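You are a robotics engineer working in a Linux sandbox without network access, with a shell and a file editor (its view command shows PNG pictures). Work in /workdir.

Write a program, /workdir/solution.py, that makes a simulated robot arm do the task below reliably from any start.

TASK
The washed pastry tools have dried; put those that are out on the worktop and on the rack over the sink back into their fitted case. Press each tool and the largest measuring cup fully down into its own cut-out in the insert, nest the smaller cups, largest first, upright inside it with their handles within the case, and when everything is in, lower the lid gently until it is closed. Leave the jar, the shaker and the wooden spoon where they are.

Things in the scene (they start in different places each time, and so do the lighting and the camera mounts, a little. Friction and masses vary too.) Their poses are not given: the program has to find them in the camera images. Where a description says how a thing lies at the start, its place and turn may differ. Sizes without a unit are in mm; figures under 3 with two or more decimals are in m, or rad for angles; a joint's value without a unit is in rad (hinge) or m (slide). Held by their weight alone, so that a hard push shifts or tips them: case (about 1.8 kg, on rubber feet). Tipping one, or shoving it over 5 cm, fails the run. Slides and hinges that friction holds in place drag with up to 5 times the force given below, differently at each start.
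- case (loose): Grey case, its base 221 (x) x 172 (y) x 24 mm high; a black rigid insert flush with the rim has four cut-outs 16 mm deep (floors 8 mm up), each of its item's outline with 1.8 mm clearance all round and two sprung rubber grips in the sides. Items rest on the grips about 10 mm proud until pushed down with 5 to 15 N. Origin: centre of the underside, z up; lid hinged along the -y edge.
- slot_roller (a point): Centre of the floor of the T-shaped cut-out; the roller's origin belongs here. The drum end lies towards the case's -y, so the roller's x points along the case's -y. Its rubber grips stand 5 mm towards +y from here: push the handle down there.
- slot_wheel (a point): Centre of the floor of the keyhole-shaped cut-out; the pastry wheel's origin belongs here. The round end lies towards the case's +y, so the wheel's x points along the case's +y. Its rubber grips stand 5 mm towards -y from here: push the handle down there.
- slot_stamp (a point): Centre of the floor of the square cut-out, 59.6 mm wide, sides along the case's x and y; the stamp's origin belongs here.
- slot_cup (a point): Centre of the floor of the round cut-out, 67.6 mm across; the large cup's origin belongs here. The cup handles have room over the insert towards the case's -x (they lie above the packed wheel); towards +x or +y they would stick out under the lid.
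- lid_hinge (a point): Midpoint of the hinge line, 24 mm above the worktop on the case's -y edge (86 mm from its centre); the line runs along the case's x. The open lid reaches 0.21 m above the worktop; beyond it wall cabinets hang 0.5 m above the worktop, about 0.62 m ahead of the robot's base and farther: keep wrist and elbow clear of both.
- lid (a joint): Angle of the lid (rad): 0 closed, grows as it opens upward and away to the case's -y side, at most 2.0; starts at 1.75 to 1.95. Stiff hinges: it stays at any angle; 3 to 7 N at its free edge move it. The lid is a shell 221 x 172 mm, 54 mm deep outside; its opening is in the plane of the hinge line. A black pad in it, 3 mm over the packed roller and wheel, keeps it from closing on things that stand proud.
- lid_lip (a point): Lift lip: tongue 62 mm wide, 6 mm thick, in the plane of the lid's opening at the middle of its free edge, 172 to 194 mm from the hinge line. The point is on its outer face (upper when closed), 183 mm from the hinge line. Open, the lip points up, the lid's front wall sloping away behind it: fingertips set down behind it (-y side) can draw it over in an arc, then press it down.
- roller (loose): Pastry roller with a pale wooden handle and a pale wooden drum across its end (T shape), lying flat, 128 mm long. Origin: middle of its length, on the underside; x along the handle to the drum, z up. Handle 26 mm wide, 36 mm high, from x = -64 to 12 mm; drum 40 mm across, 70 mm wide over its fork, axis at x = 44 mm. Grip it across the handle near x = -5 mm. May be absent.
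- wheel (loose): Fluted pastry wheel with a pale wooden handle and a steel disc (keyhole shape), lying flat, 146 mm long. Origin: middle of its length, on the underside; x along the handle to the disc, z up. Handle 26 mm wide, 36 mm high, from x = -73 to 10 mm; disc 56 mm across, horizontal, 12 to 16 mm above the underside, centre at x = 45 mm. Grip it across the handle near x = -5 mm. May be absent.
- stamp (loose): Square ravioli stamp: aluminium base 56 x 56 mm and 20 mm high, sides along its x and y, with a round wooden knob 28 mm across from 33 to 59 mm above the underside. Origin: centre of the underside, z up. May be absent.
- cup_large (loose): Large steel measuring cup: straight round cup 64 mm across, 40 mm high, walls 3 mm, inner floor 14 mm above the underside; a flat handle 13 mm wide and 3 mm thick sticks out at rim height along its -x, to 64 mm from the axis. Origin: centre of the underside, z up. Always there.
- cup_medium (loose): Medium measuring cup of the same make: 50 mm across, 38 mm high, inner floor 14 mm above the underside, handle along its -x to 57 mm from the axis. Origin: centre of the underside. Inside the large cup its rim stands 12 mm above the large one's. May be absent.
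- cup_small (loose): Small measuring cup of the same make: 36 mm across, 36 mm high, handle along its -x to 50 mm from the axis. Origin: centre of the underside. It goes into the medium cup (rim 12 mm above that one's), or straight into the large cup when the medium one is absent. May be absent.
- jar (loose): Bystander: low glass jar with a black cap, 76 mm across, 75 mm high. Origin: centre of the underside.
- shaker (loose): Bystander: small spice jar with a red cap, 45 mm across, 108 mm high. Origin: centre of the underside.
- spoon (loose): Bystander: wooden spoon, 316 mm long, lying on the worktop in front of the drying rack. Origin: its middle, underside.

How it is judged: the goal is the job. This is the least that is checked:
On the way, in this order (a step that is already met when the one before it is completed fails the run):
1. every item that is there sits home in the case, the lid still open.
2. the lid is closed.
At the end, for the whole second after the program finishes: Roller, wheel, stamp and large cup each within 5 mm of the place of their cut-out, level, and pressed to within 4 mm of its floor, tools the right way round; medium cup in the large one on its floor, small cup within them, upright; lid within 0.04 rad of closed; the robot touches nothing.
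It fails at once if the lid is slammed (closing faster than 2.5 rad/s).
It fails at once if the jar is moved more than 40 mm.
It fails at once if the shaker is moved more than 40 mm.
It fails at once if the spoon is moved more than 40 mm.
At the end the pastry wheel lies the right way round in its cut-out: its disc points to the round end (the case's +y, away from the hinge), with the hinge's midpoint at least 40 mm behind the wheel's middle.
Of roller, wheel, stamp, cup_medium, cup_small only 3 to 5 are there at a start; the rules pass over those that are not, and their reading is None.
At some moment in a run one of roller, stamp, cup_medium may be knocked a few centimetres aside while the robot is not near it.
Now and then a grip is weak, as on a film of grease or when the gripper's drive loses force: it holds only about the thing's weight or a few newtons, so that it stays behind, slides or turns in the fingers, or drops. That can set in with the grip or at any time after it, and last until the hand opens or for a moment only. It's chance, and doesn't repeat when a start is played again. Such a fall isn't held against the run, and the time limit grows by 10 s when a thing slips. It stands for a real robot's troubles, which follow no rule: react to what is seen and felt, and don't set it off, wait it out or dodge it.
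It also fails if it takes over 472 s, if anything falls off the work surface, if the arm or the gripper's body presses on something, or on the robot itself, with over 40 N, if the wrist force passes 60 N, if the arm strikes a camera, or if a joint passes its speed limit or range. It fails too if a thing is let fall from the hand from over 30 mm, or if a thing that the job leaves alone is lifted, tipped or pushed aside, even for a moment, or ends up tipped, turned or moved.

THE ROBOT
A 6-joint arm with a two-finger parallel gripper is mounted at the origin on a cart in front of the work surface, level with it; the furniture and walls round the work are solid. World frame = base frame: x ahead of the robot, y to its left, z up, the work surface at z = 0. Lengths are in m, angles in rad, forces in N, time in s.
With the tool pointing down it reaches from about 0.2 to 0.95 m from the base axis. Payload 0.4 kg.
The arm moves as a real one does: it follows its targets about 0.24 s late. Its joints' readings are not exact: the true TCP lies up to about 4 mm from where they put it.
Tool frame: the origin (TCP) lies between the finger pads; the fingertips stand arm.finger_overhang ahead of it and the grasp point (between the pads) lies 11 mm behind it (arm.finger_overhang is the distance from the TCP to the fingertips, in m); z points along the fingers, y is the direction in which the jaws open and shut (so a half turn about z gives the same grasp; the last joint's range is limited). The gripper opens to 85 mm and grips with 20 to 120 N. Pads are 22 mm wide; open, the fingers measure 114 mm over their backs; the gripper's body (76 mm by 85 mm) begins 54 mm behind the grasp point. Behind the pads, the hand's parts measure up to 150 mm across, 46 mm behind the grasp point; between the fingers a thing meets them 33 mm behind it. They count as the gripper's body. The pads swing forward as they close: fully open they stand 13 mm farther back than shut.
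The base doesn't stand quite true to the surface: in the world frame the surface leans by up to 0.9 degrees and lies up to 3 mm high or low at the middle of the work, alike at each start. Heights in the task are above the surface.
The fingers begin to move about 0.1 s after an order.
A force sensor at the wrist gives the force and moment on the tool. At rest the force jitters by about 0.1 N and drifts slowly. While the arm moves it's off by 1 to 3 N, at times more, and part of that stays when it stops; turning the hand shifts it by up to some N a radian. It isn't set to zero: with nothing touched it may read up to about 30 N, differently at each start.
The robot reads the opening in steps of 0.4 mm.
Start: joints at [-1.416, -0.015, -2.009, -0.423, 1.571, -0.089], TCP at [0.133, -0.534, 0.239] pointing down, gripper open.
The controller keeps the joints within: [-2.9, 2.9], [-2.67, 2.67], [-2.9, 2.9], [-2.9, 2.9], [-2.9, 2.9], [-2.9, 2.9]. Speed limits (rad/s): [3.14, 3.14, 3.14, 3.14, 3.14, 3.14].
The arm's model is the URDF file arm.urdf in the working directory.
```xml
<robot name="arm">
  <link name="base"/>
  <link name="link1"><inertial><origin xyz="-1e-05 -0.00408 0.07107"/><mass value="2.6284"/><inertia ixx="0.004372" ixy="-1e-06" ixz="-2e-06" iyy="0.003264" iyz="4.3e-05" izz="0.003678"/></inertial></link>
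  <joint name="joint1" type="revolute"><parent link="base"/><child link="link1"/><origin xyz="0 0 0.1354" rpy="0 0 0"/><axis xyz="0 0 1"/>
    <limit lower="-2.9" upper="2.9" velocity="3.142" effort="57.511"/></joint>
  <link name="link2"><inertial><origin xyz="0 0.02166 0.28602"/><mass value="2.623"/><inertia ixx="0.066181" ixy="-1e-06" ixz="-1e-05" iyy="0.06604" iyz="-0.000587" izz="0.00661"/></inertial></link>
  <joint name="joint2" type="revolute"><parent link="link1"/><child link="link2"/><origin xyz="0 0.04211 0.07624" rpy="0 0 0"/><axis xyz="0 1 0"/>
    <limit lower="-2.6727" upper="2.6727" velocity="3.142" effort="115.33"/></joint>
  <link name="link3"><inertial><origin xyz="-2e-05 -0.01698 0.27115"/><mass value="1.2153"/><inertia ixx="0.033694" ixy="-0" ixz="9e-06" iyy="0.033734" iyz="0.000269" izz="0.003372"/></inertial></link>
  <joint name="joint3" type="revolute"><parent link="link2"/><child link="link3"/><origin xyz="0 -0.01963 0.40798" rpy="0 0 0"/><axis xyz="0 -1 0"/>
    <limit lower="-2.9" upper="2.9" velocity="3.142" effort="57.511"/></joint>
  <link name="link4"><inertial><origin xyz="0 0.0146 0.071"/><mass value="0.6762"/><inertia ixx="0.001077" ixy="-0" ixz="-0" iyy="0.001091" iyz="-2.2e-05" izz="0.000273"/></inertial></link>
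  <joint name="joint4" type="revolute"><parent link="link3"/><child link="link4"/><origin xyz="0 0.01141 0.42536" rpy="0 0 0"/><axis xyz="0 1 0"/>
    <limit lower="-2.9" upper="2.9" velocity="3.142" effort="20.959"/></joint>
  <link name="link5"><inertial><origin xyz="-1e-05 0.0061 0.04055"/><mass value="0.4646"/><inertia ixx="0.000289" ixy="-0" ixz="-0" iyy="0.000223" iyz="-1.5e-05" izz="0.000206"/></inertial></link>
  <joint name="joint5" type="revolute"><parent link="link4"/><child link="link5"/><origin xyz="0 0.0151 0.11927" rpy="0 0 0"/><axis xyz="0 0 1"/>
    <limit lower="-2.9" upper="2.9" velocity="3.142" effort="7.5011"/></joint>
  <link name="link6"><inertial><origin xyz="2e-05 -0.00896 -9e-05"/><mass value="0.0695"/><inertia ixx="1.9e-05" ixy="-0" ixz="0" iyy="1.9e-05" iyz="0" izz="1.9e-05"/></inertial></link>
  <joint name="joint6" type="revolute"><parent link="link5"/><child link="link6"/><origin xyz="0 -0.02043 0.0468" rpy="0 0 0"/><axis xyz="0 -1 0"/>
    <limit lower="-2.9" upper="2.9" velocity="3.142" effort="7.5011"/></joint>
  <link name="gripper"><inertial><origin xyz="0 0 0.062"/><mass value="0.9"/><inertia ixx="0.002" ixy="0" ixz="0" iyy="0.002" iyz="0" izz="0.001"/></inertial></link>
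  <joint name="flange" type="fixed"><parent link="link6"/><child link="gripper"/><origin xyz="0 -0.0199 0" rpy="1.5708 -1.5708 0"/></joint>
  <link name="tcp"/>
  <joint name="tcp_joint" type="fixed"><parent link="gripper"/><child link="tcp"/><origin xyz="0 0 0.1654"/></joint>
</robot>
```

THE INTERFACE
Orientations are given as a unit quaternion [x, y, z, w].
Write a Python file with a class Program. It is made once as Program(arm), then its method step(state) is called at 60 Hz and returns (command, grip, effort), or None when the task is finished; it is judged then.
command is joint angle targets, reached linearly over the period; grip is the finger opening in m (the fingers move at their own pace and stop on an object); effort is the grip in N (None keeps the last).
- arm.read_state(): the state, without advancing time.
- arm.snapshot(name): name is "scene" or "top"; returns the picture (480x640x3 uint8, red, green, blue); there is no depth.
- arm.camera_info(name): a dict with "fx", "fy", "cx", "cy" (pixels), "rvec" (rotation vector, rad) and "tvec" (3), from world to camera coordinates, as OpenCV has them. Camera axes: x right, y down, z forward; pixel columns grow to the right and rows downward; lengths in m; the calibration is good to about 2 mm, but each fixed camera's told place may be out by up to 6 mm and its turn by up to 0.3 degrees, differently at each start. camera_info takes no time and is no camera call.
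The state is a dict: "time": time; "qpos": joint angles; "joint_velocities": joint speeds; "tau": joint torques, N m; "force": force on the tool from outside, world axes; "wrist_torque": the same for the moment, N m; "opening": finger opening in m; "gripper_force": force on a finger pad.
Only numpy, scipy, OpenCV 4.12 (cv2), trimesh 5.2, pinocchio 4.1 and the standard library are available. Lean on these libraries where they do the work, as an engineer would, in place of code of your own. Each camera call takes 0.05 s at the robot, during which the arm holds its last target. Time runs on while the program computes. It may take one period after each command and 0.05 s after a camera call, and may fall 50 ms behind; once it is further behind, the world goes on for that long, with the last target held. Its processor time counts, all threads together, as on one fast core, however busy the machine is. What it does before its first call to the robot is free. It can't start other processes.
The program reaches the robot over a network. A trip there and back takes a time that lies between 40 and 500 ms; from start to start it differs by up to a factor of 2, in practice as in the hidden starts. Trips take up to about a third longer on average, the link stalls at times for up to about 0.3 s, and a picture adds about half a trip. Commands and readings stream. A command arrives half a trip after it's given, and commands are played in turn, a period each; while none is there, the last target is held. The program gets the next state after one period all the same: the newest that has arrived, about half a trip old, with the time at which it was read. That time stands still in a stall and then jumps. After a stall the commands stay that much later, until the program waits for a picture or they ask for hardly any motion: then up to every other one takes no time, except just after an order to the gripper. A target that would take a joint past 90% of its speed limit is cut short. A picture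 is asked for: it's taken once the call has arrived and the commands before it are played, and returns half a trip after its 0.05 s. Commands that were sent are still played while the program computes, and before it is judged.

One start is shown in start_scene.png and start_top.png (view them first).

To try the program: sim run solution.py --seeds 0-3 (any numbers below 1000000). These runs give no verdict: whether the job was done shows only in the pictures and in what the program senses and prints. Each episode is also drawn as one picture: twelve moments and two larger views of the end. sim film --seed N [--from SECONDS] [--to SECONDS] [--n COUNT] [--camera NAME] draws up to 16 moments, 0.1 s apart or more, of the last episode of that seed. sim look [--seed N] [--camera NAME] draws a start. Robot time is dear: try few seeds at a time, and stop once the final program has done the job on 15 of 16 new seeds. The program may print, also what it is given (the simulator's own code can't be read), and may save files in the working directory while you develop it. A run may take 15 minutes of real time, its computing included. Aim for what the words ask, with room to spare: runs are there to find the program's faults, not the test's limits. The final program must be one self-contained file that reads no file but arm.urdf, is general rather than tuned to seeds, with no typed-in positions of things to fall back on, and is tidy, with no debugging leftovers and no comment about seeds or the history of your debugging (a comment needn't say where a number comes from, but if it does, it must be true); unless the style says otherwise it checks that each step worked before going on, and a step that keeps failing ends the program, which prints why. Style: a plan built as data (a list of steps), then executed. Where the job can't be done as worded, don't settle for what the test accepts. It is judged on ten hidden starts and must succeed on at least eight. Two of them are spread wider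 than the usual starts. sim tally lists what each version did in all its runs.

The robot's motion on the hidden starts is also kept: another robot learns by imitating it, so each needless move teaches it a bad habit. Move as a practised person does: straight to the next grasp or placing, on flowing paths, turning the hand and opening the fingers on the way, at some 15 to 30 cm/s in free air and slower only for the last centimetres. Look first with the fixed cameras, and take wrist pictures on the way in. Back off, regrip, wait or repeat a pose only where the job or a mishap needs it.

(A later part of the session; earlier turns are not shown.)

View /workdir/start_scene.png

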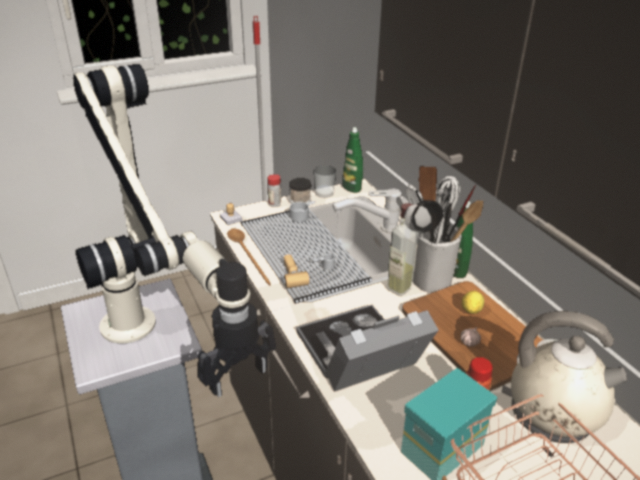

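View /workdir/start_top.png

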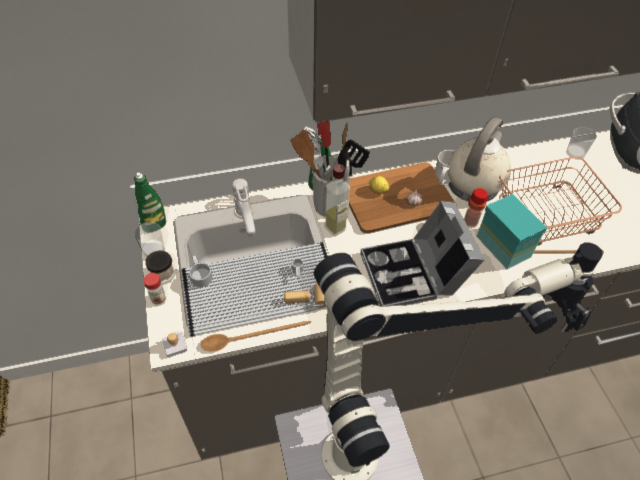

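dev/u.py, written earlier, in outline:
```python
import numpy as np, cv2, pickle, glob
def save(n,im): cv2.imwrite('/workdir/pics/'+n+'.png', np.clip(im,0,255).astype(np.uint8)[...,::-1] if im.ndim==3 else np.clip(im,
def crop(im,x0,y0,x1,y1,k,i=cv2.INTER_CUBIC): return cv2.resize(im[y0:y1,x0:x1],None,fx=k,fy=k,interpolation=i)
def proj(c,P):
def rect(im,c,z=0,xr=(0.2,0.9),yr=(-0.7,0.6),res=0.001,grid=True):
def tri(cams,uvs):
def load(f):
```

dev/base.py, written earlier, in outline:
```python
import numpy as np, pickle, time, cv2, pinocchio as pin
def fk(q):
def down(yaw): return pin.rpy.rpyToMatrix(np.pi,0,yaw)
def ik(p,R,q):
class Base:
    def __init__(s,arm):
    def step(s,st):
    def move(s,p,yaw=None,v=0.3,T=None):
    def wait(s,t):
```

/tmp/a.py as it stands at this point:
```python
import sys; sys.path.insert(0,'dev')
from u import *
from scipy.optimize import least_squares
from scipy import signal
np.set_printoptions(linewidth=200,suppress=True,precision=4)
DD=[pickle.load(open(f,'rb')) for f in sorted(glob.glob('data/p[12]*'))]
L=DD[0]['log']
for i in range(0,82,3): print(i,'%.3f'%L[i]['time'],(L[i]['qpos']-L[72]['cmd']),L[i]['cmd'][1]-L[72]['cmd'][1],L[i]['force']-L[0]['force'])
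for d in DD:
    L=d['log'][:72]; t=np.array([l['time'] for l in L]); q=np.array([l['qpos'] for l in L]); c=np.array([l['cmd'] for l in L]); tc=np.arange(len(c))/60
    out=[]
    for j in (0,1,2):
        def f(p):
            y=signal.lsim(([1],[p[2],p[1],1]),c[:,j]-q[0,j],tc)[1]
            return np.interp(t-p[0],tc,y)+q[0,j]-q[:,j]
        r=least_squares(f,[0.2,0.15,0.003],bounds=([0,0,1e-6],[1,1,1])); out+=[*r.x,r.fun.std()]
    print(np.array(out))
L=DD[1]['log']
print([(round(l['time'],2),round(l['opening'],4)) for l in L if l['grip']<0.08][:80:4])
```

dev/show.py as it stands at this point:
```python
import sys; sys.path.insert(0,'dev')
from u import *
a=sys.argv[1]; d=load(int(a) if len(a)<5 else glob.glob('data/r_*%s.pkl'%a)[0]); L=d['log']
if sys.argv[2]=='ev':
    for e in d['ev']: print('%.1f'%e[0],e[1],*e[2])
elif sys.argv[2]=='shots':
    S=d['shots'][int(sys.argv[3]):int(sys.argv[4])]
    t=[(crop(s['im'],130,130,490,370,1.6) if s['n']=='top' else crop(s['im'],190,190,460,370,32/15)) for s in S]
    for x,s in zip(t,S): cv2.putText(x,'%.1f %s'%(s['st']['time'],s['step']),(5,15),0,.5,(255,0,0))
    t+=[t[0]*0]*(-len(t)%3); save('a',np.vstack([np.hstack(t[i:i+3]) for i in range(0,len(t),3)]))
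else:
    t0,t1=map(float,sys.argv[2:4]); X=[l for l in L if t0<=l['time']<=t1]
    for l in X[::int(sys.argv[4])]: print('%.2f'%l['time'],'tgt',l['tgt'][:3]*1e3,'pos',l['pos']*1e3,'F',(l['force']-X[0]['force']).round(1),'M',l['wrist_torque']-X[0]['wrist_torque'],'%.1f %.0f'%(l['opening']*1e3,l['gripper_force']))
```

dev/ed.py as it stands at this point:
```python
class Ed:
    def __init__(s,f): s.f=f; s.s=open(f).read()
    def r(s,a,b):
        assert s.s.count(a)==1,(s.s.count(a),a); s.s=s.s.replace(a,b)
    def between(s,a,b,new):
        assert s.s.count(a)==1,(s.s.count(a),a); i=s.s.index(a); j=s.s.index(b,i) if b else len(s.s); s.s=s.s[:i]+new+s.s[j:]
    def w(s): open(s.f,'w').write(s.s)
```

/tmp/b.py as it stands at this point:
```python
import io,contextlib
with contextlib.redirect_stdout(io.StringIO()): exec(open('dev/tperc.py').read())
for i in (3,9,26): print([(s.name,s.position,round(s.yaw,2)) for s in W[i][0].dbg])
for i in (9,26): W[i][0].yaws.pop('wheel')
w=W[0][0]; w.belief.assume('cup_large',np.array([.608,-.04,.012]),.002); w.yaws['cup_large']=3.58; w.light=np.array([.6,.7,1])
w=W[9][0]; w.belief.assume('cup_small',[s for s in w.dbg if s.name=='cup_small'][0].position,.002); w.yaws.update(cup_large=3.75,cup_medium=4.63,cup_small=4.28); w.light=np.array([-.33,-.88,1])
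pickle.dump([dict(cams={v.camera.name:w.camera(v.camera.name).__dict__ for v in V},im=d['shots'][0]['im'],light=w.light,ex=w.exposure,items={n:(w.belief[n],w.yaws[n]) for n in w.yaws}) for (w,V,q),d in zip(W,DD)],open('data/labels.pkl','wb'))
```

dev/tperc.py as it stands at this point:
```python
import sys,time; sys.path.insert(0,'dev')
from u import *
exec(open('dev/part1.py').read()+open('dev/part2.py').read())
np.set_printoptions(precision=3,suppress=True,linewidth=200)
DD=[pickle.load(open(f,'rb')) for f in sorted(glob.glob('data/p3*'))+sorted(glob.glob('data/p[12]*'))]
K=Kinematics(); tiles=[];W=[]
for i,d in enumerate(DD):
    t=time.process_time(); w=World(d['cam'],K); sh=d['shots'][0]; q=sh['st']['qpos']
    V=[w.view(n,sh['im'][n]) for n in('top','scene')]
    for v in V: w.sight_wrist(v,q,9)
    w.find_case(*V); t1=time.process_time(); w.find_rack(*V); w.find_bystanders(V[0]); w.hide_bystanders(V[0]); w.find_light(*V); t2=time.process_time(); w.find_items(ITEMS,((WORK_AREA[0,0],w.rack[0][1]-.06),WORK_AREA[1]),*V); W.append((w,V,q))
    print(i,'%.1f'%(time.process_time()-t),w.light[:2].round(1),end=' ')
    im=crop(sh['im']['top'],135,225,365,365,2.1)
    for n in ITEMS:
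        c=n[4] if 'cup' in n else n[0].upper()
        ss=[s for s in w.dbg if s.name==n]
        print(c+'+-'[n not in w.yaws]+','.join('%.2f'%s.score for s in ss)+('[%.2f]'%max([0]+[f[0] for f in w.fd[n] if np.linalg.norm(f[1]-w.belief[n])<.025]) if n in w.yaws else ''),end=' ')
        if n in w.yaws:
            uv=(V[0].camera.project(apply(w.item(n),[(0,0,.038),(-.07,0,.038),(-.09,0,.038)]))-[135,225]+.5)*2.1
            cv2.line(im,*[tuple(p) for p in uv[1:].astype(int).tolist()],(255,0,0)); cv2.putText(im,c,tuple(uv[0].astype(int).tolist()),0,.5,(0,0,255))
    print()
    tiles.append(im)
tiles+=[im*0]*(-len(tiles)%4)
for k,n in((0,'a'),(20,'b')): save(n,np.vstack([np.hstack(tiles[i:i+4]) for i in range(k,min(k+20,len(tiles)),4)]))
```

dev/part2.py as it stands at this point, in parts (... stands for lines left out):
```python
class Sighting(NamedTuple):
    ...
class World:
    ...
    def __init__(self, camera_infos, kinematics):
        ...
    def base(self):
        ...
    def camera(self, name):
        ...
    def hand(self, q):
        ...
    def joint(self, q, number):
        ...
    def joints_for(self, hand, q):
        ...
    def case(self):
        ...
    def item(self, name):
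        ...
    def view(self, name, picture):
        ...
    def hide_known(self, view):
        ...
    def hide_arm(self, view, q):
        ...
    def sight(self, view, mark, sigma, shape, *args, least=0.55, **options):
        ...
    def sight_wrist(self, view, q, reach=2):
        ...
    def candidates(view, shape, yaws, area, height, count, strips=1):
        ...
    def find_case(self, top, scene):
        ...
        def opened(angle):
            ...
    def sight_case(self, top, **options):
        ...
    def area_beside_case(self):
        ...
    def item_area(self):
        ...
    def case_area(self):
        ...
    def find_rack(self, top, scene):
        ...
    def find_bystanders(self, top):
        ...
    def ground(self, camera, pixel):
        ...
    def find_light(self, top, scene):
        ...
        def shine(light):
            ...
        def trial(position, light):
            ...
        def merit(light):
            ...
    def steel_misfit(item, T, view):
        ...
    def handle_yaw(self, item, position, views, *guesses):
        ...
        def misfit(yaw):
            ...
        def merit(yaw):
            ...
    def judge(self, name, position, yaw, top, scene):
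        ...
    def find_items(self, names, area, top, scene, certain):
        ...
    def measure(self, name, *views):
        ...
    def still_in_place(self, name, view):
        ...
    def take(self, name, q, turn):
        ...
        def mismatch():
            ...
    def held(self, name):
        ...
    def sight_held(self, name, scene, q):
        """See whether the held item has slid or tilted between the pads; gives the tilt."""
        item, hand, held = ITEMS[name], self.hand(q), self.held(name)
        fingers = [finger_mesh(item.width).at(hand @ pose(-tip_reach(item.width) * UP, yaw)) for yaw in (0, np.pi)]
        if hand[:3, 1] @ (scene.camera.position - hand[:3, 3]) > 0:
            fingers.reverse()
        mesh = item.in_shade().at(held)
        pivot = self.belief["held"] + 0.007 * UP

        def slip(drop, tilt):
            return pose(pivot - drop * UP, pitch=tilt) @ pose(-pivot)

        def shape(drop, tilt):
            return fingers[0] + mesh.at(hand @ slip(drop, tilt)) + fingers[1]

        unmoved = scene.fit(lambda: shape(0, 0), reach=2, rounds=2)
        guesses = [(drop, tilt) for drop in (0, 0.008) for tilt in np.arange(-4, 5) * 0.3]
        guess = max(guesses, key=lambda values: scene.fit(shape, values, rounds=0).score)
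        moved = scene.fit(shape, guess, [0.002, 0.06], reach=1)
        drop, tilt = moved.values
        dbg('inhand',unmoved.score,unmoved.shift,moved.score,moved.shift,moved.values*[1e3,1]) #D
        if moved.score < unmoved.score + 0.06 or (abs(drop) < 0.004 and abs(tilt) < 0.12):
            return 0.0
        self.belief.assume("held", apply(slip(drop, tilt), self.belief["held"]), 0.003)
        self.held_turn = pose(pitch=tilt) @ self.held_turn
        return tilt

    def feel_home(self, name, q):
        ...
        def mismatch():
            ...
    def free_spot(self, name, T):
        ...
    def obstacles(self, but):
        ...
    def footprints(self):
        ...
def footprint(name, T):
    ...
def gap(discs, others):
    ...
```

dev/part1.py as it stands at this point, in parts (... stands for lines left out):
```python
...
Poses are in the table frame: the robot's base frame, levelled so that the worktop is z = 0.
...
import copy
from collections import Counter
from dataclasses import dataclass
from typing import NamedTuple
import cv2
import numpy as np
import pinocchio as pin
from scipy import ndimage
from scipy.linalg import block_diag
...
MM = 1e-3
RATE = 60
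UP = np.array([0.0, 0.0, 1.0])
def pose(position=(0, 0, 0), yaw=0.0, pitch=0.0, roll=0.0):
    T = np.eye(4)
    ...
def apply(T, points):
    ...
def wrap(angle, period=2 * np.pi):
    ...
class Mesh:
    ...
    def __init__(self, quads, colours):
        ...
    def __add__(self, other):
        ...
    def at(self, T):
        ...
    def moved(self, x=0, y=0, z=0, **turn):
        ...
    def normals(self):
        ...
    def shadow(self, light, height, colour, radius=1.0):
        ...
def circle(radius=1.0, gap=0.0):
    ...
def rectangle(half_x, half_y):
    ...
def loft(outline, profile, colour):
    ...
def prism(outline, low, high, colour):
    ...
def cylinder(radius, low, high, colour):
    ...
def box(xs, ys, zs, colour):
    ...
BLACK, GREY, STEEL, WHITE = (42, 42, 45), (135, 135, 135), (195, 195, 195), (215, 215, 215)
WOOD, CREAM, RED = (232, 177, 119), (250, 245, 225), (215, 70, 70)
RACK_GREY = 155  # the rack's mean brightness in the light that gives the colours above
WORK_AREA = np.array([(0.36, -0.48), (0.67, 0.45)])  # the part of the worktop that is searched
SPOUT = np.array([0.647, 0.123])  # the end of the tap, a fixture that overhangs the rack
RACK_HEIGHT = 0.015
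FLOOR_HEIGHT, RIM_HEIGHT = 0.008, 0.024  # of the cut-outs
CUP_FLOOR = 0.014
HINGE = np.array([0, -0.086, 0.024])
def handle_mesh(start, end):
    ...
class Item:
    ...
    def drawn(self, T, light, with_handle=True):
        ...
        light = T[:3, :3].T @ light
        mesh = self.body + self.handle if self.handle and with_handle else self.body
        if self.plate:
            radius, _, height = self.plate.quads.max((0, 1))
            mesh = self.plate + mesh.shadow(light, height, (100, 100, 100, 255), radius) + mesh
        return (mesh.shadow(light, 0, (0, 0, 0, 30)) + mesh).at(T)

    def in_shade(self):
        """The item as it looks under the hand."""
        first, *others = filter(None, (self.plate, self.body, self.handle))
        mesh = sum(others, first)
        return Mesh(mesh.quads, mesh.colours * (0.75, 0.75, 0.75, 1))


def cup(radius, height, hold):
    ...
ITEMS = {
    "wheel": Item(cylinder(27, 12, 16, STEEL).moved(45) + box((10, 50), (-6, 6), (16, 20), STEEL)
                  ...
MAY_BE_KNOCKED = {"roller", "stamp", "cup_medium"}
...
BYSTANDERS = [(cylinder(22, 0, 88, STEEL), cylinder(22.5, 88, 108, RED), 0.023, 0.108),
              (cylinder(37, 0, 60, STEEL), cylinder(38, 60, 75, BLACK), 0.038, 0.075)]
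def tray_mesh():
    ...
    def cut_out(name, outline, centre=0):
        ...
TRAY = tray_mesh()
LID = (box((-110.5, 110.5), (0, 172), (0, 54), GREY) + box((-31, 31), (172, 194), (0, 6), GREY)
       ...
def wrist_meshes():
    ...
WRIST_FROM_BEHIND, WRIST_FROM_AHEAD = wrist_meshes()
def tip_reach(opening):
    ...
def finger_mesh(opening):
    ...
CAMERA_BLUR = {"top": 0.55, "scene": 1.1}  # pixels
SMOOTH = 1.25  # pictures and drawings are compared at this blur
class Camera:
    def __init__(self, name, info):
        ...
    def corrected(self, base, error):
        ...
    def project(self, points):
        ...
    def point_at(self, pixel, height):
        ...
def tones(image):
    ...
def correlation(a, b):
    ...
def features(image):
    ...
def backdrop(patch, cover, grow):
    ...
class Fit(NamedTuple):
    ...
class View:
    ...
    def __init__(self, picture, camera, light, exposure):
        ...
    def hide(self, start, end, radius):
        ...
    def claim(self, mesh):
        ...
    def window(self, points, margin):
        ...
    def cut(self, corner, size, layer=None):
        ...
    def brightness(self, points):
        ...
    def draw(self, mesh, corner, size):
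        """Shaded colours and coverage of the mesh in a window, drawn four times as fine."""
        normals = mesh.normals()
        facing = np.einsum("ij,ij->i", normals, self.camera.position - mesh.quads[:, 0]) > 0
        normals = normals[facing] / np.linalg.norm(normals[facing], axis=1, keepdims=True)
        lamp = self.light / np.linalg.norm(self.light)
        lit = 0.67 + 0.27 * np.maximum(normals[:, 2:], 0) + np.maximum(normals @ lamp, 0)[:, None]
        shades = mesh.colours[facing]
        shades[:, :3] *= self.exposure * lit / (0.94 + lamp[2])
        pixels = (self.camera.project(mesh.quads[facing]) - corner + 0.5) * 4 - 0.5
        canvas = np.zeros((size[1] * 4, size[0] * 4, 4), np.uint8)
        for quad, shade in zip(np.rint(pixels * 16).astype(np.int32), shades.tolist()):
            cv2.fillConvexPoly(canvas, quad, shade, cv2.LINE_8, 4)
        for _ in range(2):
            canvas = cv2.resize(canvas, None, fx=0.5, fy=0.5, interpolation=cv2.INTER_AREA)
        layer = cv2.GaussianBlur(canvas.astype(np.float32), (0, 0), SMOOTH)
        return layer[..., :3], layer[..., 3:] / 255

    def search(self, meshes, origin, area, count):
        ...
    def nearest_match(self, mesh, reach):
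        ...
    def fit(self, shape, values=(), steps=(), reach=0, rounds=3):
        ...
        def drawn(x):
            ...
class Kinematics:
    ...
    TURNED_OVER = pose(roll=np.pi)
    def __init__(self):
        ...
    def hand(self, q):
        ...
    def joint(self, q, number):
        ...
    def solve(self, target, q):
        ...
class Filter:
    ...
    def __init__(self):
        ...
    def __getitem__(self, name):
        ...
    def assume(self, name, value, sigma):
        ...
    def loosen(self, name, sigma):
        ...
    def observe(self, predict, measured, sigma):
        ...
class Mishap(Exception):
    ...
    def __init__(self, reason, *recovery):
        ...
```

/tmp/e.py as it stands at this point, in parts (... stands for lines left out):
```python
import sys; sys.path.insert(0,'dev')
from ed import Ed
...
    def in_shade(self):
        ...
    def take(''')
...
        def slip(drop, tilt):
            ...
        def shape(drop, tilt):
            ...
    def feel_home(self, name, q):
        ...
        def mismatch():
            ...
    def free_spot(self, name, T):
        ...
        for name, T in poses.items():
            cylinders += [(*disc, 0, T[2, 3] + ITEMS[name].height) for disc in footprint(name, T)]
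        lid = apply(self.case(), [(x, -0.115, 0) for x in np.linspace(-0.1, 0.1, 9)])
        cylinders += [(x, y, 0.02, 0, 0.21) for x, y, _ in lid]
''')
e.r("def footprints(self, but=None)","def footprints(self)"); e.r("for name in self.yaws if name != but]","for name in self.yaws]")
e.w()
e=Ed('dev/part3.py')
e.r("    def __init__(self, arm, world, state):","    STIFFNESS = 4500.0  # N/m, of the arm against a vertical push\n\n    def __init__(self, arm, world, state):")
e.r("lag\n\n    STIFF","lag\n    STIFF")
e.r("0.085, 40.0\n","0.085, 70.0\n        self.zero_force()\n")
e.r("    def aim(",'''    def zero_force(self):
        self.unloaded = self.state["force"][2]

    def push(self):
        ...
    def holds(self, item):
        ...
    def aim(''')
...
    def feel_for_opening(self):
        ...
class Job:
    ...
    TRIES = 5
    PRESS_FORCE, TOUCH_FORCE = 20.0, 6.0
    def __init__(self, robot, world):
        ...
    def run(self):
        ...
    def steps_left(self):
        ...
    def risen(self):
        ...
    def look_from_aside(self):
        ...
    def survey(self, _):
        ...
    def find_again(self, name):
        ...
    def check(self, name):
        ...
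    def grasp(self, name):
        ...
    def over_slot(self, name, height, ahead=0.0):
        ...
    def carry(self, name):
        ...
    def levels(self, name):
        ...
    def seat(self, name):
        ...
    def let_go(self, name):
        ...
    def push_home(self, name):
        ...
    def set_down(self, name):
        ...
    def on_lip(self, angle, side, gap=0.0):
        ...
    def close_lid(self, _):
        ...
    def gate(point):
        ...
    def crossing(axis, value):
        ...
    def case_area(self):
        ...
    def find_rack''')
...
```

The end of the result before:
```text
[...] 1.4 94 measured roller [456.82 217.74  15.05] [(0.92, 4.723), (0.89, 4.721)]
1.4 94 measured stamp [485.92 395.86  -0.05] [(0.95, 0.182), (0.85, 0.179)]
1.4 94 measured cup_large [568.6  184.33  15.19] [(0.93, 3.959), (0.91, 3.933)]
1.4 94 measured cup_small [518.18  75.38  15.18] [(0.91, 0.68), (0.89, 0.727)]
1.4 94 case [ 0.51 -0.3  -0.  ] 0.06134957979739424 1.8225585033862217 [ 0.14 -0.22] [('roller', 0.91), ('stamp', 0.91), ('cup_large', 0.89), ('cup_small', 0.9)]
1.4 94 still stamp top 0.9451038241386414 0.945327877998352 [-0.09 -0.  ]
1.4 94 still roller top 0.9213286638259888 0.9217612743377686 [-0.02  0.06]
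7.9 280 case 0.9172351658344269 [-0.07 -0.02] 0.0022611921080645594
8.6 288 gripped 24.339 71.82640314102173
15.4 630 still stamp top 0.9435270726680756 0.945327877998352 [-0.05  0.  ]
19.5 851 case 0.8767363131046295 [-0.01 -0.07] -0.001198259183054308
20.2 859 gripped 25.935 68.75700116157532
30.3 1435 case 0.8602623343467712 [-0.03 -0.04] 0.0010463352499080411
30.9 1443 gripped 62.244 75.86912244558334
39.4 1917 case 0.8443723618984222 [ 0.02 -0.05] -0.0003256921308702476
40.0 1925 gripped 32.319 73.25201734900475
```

```bash
cd /workdir; cat > /tmp/a.py <<'E'
import sys; sys.path.insert(0,'dev')
from u import *
from base import *
from scipy import signal
d=load(0); L=d['log']
for a,b in((528,903),(1252,1617),(2106,2494)):
    X=L[a-60:b]; t=np.array([l['time'] for l in X]); q=np.array([l['qpos'] for l in X]); c=np.array([l['cmd'] for l in X]); tau=np.array([l['tau'] for l in X])
    g=np.array([pin.computeGeneralizedGravity(M,D,x).copy() for x in q]); tc=np.arange(len(c))/60
    out=[]
    for j in (1,2,3):
        y=signal.lsim(([1],[.0103,.2,1]),c[:,j]-c[0,j],tc)[1]+c[0,j]
        e=(np.interp(tc-.35,tc,y)-q[:,j])[120:]; A=np.c_[e,np.cumsum(e)/60,e*0+1]; r=np.linalg.lstsq(A,(tau-g)[120:,j],rcond=None); out+=[*r[0][:2],np.sqrt(r[1][0]/len(e))]
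        if a==528: print(j,(e[::20]*1e3),'\n ',(tau-g)[120::20,j])
    print(np.array(out))
E
python3 /tmp/a.py; python3 dev/show.py 05315 24.5 26.2 4
cat > dev/inh.py <<'E'
import sys; sys.path.insert(0,'dev')
from u import *
exec(open('dev/part1.py').read()+open('dev/part2.py').read().replace("        drop, tilt = moved.values\n","        drop, tilt = moved.values; self.o=(shape,unmoved,moved)\n"))
K=Kinematics(); T=[]
def world(d,s):
    w=World(d['cam'],K); w.__dict__.update(copy.deepcopy(s['world'])); w.belief.__dict__.update(copy.deepcopy(s['belief'])); return w
for i in range(int(sys.argv[1]),int(sys.argv[2])):
    d=load(i)
    for s in d['shots']:
        if s['step'][0]=='carry' and s['n']=='scene' and s['st']['opening']>.01:
            w=world(d,s); v=w.view('scene',s['im']); q=s['st']['qpos']; w.sight_held(s['step'][1],v,q); sh,a,b=w.o
            c=v.camera.project(w.hand(q)[:3,3]).astype(int)-[30,30]; z=np.array([60,60]); p=v.cut(c,z); col,cov=v.draw(sh(0,0),c-a.shift,z)
            t=np.vstack([cv2.resize(x,(200,200),interpolation=2) for x in(p,col+(1-cov)*backdrop(p,cov,1))]); cv2.putText(t,'%.2f %.2f %.0f %.2f f%d'%(a.score,b.score,b.values[0]*1e3,b.values[1],s['st']['gripper_force']),(2,212),0,.45,(255,0,0)); T.append(t)
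T+=[t*0]*(-len(T)%9); save('a',np.vstack([np.hstack(T[i:i+9]) for i in range(0,len(T),9)]))
E
python3 dev/inh.py 0 3
```

View /workdir/pics/a.png

```text
1 [ 0.06  0.02  0.    0.01 -0.   -0.    0.01  0.23  0.39  1.18  2.12  1.95  1.52  1.34  1.73  2.66] 
  [3.1  3.07 3.13 3.13 3.11 3.13 3.13 3.69 4.58 7.22 7.79 8.08 7.15 6.94 7.58 8.84]
2 [-0.03 -0.01 -0.   -0.01 -0.01 -0.01  0.01 -0.48 -0.89 -1.02 -1.15 -1.55 -1.39 -1.19 -1.44 -1.48] 
  [-1.51 -1.5  -1.5  -1.51 -1.49 -1.51 -1.52 -2.13 -2.99 -3.9  -4.   -4.27 -4.13 -3.95 -4.2  -4.16]
3 [ 0.02  0.02  0.    0.   -0.01 -0.01  0.01  0.46  0.89  1.05  1.33  1.63  1.4   1.25  1.54  1.71] 
  [-0.91 -0.92 -0.93 -0.92 -0.91 -0.9  -0.89 -0.62 -0.19  0.27  0.34  0.39  0.41  0.33  0.44  0.54]
[2381.04    9.43    0.39 1931.46  -17.83    0.19  931.15  -37.06    0.09]
[2240.36   86.51    0.35 1830.81   52.64    0.14  810.74   31.98    0.07]
[2280.79  108.83    0.44 1924.5  -237.35    0.16  797.01    4.91    0.11]
24.51 tgt [ 445.91 -261.22   41.64] pos [ 445.96 -261.24   49.21] F [0. 0. 0.] M [0. 0. 0.] 24.3 71
24.57 tgt [ 445.91 -261.22   38.45] pos [ 445.98 -261.25   48.91] F [ 0.3  0.3 -0.1] M [ 0.03 -0.02  0.  ] 24.3 71
24.64 tgt [ 445.91 -261.22   36.1 ] pos [ 445.98 -261.25   48.49] F [ 0.1  0.5 -0.1] M [ 0.01 -0.01 -0.01] 24.3 71
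24.71 tgt [ 445.91 -261.22   34.43] pos [ 445.95 -261.23   47.96] F [-0.2  0.3 -0.1] M [ 0.01 -0.01 -0.01] 24.3 71
24.77 tgt [ 445.91 -261.22   33.26] pos [ 446.01 -261.29   47.23] F [-0.3  0.4  0.1] M [ 0.01  0.01 -0.01] 24.3 71
24.84 tgt [ 445.91 -261.22   32.43] pos [ 446.07 -261.36   45.78] F [0.2 0.6 0.7] M [ 0.05  0.07 -0.  ] 24.3 71
24.91 tgt [ 445.91 -261.22   31.84] pos [ 446.32 -261.75   44.22] F [-6.9  5.  12.4] M [0.95 1.3  0.01] 24.3 73
24.98 tgt [ 445.91 -261.22   31.43] pos [ 446.38 -262.18   42.14] F [-6.6  2.8 11.7] M [ 0.52  1.36 -0.01] 24.3 73
25.04 tgt [ 445.91 -261.22   31.14] pos [ 446.24 -262.57   39.78] F [-4.5  3.3  9.6] M [ 0.71  0.99 -0.01] 24.3 72
25.11 tgt [ 445.91 -261.22   30.93] pos [ 446.12 -262.86   37.84] F [-4.9  3.   9.3] M [0.54 0.97 0.01] 24.3 72
25.18 tgt [ 445.66 -260.99   30.85] pos [ 445.99 -262.96   36.84] F [-12.3   8.1  23.7] M [1.86 2.58 0.02] 24.3 74
25.24 tgt [ 445.66 -260.99   33.96] pos [ 446.17 -263.04   36.74] F [-19.3  11.4  34.3] M [2.54 4.03 0.03] 24.3 75
25.31 tgt [ 445.66 -260.99   37.06] pos [ 446.27 -263.12   36.69] F [-22.7  13.6  39.7] M [2.93 4.76 0.04] 24.3 76
25.38 tgt [ 445.66 -260.99   37.84] pos [ 446.33 -263.15   36.68] F [-24.1  14.4  41.3] M [3.1  5.05 0.05] 24.3 76
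25.44 tgt [ 445.66 -260.99   37.85] pos [ 444.62 -260.66   35.8 ] F [-24.2  14.7  41.4] M [3.15 5.12 0.05] 24.3 76
26.01 tgt [ 445.66 -260.99   38.37] pos [ 444.63 -260.53   35.98] F [0.1 0.1 1.9] M [-0.01 -0.    0.01] 35.9 0
26.07 tgt [ 445.67 -260.99   41.54] pos [ 444.68 -260.45   36.24] F [0.3 0.1 1.9] M [-0.01 -0.01 -0.01] 35.9 0
26.14 tgt [ 445.67 -261.     49.75] pos [ 444.75 -260.42   36.51] F [0.3 0.1 1.5] M [-0.01  0.   -0.02] 35.9 0
```

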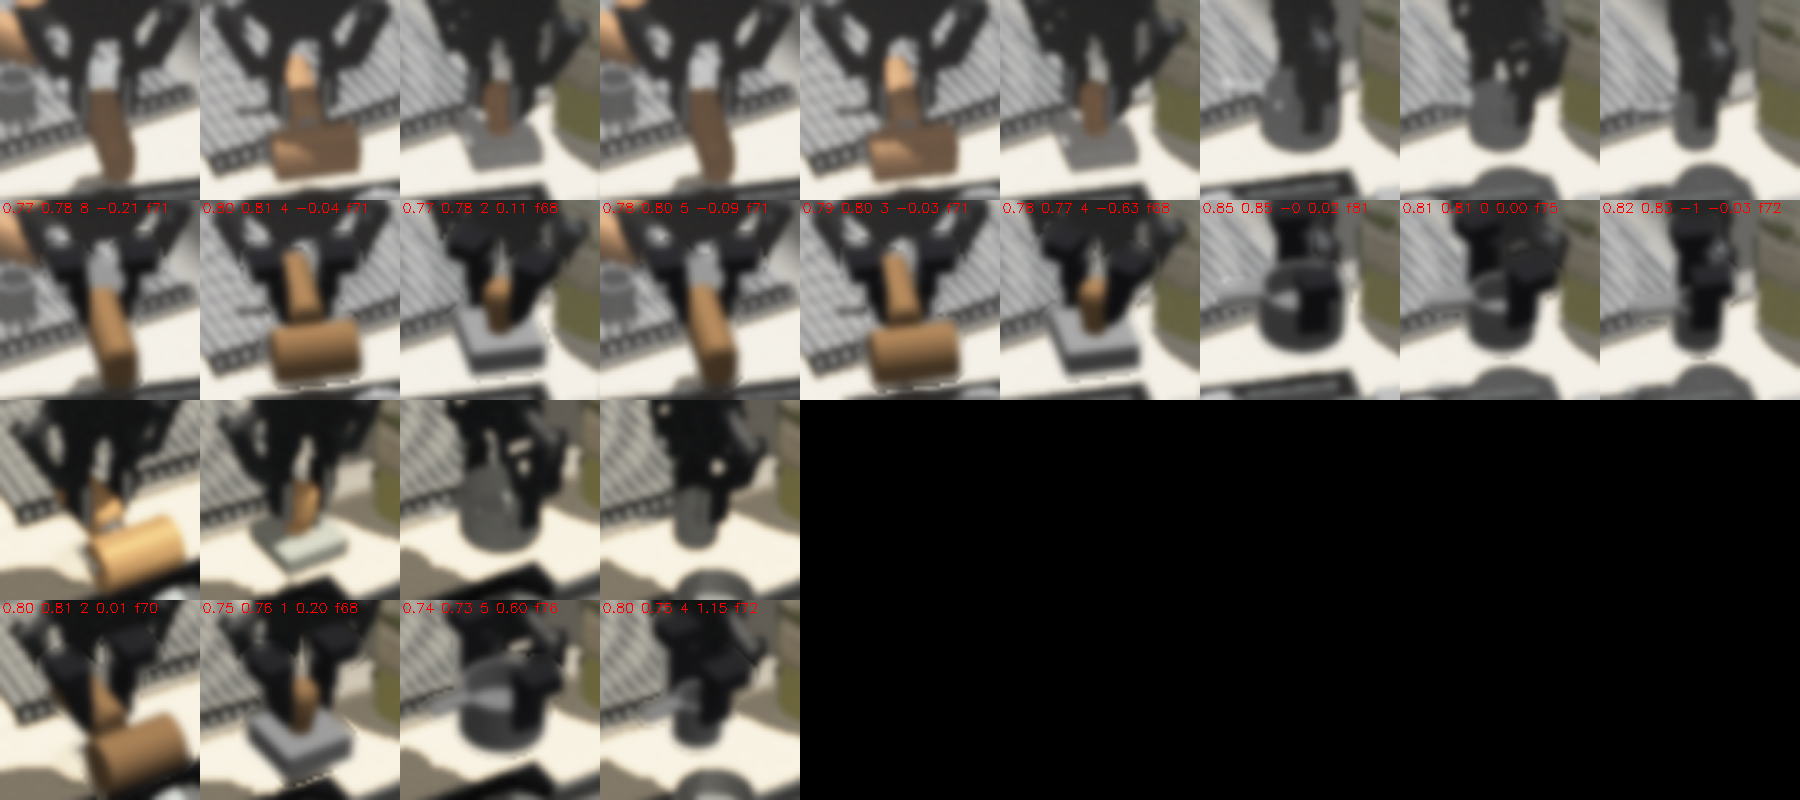

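```bash
cd /workdir; cat > /tmp/a.py <<'E'
import sys; sys.path.insert(0,'dev')
from u import *
from base import *
from scipy import signal
d=load(0); L=d['log']
for a,b in((528,903),(1252,1617),(2106,2494)):
    X=L[a-60:b]; q=np.array([l['qpos'] for l in X]); c=np.array([l['cmd'] for l in X]); tc=np.arange(len(c))/60
    W=np.array([np.r_[l['force'],l['wrist_torque']] for l in X]); W-=W[120:180].mean(0)
    tau=np.array([pin.computeFrameJacobian(M,D,x,F,pin.LOCAL_WORLD_ALIGNED)[:3].T@w[:3] for x,w in zip(q,W)]); out=[]
    for j in (0,1,2,3,4):
        y=signal.lsim(([1],[.0103,.2,1]),c[:,j]-c[0,j],tc)[1]+c[0,j]
        e=-(np.interp(tc-.35,tc,y)-q[:,j])[120:]; t=tau[120:,j]; out+=[t@t/(e@t),np.corrcoef(e,t)[0,1]]
    print(np.array(out))
E
python3 /tmp/a.py; cat > /tmp/e.py <<'E'
import sys; sys.path.insert(0,'dev')
from ed import Ed
e=Ed('dev/part1.py')
e.r("(0.94 + lamp[2])","(0.94 + abs(lamp[2]))")
e.between("    def in_shade","def cup(",'''    def whole(self):
        first, *others = filter(None, (self.plate, self.body, self.handle))
        return sum(others, first)


''')
e.w()
e=Ed('dev/part2.py'); e.r("        mesh = item.in_shade().at(held)","        scene.light = -UP  # under the hand, all that shows is in shade\n        mesh = item.whole().at(held)"); e.w()
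e=Ed('dev/part3.py'); e.r("in_shade","whole"); e.w()
E
python3 /tmp/e.py; cat > /tmp/b.py <<'E'
import sys; sys.argv=['',0,3]
exec(open('dev/inh.py').read())
S=[(d,s) for d in map(load,range(3)) for s in d['shots'] if s['step'][0]=='carry' and s['n']=='scene' and s['st']['opening']>.01][3:]
pad=box((-11,11),(0,7),(0,37.5),BLACK)
for nm,f in dict(a=pad+box((-7.5,7.5),(7,13),(16,45),BLACK)+box((-14,14),(2,26),(42,56),BLACK),b=pad+box((-7.5,7.5),(7,13),(16,45),BLACK),
  c=pad+box((-7.5,7.5),(7,13),(16,45),BLACK)+box((-14,14),(2,22),(44,75),BLACK),d=box((-10,10),(-1,6),(0,37.5),(70,70,70))+box((-13,13),(2,16),(38,65),(70,70,70))).items():
    finger_mesh=lambda o:f.moved(y=o/2/MM); print(nm)
    for d,s in S:
        w=world(d,s); v=w.view('scene',s['im']); w.sight_held(s['step'][1],v,s['st']['qpos']); sh,a,b=w.o
        print('%11s %.2f'%(s['step'][1],a.score),np.array([v.fit(lambda:sh(*x),reach=2,rounds=2).score-a.score for x in[(0,-.6),(0,-.3),(0,.3),(0,.6),(.008,0)]]),'%.2f'%(b.score-a.score),b.values*[1e3,1],a.shift)
E
python3 /tmp/b.py
```

```text
[ 571.3     0.3  2799.67    0.99 2170.53    0.99  813.43    0.99 -119.75   -0.39]
[ 238.99    0.14 2784.31    0.99 2293.54    0.98  876.44    0.99   21.37    0.69]
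[1687.8     0.25 2961.26    0.99 1902.16    0.99  889.04    0.95  672.37   -0.01]
a
      wheel 0.78 [-0.07  0.02 -0.08 -0.14 -0.04] 0.03 [ 7.87 -0.2 ] [-0.21  0.06]
     roller 0.81 [-0.2  -0.01 -0.15 -0.24 -0.04] 0.01 [ 7.12 -0.26] [-0.38 -0.35]
      stamp 0.85 [-0.07 -0.04 -0.04 -0.14 -0.02] -0.02 [ 3.57 -0.17] [-1.67 -0.21]
  cup_large 0.84 [-0.15 -0.11 -0.06 -0.04  0.01] 0.00 [-0.42 -0.03] [-0.53 -0.65]
 cup_medium 0.78 [-0.07 -0.03 -0.05 -0.13 -0.02] 0.00 [0.24 0.01] [-0.82 -1.34]
  cup_small 0.76 [-0.04 -0.01  0.02 -0.01 -0.  ] 0.04 [0.22 0.14] [-0.77  0.57]
     roller 0.75 [-0.35 -0.29 -0.11 -0.27 -0.  ] 0.00 [ 1.63 -0.01] [-0.26 -0.04]
      stamp 0.70 [-0.04 -0.04  0.04 -0.01 -0.04] 0.03 [0.66 0.17] [-0.87 -0.35]
  cup_large 0.78 [-0.14 -0.13 -0.01 -0.04 -0.04] -0.00 [8.74 1.26] [-0.5  -1.44]
  cup_small 0.82 [-0.21 -0.13 -0.04 -0.1  -0.03] -0.05 [5.05 1.17] [-0.93 -1.81]
b
      wheel 0.79 [-0.06  0.03 -0.08 -0.15  0.  ] 0.07 [ 7.79 -0.19] [-0.08  0.9 ]
     roller 0.81 [-0.22  0.03 -0.14 -0.28 -0.01] 0.03 [ 9.59 -0.25] [-0.41 -0.33]
      stamp 0.86 [-0.09 -0.06 -0.04 -0.18 -0.02] -0.03 [ 2.85 -0.16] [-1.69 -0.06]
  cup_large 0.82 [-0.2  -0.09 -0.08 -0.07  0.  ] -0.00 [ 0.01 -0.05] [-0.85 -0.78]
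 cup_medium 0.81 [-0.07 -0.05 -0.06 -0.17 -0.02] -0.02 [-1.6  -0.84] [-1.14 -1.41]
  cup_small 0.72 [-0.08 -0.03  0.04 -0.01 -0.01] 0.06 [1.81 0.17] [-0.89  0.78]
     roller 0.70 [-0.36 -0.26 -0.1  -0.23  0.01] 0.01 [ 2.91 -0.02] [-0.26 -0.04]
      stamp 0.66 [-0.05 -0.05  0.06 -0.01 -0.01] 0.05 [1.24 0.18] [-0.83 -0.37]
  cup_large 0.78 [-0.31 -0.12 -0.02 -0.09  0.  ] -0.05 [10.43  1.18] [-0.71 -1.52]
  cup_small 0.84 [-0.31 -0.18 -0.07 -0.15 -0.02] -0.08 [8.6  1.24] [-1.08 -1.63]
c
      wheel 0.72 [-0.09  0.01 -0.07 -0.11 -0.02] 0.04 [ 7.1 -0.2] [-0.12  0.74]
     roller 0.76 [-0.22  0.01 -0.14 -0.23 -0.03] 0.01 [ 8.53 -0.26] [-0.38 -0.38]
      stamp 0.82 [-0.07 -0.05 -0.03 -0.14 -0.02] -0.03 [ 2.17 -0.16] [-1.64  0.03]
  cup_large 0.85 [-0.15 -0.1  -0.06 -0.05 -0.01] -0.00 [-1.24 -0.04] [-0.67 -0.7 ]
 cup_medium 0.77 [-0.04 -0.04 -0.04 -0.12 -0.07] -0.00 [-2.32  0.09] [-0.83 -0.72]
  cup_small 0.73 [-0.04 -0.    0.03 -0.05 -0.01] 0.05 [0.56 0.14] [-0.98  1.88]
     roller 0.73 [-0.34 -0.22 -0.1  -0.23 -0.01] 0.00 [ 0.67 -0.01] [-0.26 -0.  ]
      stamp 0.66 [-0.04 -0.04  0.06 -0.01 -0.01] 0.05 [-0.11  0.18] [-0.86 -0.3 ]
  cup_large 0.73 [-0.18 -0.11 -0.   -0.02 -0.02] 0.03 [-3.52  0.16] [-0.14 -1.23]
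  cup_small 0.77 [-0.2  -0.12 -0.06 -0.1  -0.03] -0.07 [3.02 1.22] [-1.1  -1.56]
d
      wheel 0.78 [-0.08  0.02 -0.08 -0.14 -0.03] 0.05 [ 4.86 -0.19] [-0.1   0.87]
     roller 0.80 [-0.2   0.03 -0.16 -0.24 -0.04] 0.03 [ 5.64 -0.25] [-0.6  -0.81]
      stamp 0.84 [-0.08 -0.05 -0.04 -0.16 -0.01] -0.03 [ 1.71 -0.16] [-1.51 -0.07]
  cup_large 0.87 [-0.16 -0.1  -0.07 -0.06  0.  ] 0.00 [ 0.8  -0.05] [-0.75 -0.73]
 cup_medium 0.79 [-0.05 -0.02 -0.07 -0.14 -0.07] -0.05 [ 0.57 -0.88] [-0.71 -0.87]
  cup_small 0.79 [-0.12 -0.03 -0.   -0.05 -0.04] 0.04 [-3.35  0.12] [-0.98  0.69]
     roller 0.73 [-0.38 -0.21 -0.12 -0.26 -0.02] -0.00 [-0.52 -0.01] [-0.36 -0.  ]
      stamp 0.66 [-0.05 -0.04  0.05 -0.01 -0.04] 0.04 [0.98 0.19] [-0.78 -0.44]
  cup_large 0.75 [-0.25 -0.11 -0.01 -0.05 -0.02] -0.03 [10.23  1.18] [-0.58 -1.47]
  cup_small 0.80 [-0.25 -0.16 -0.04 -0.11 -0.04] -0.06 [4.76 1.21] [-0.77 -1.46]
```

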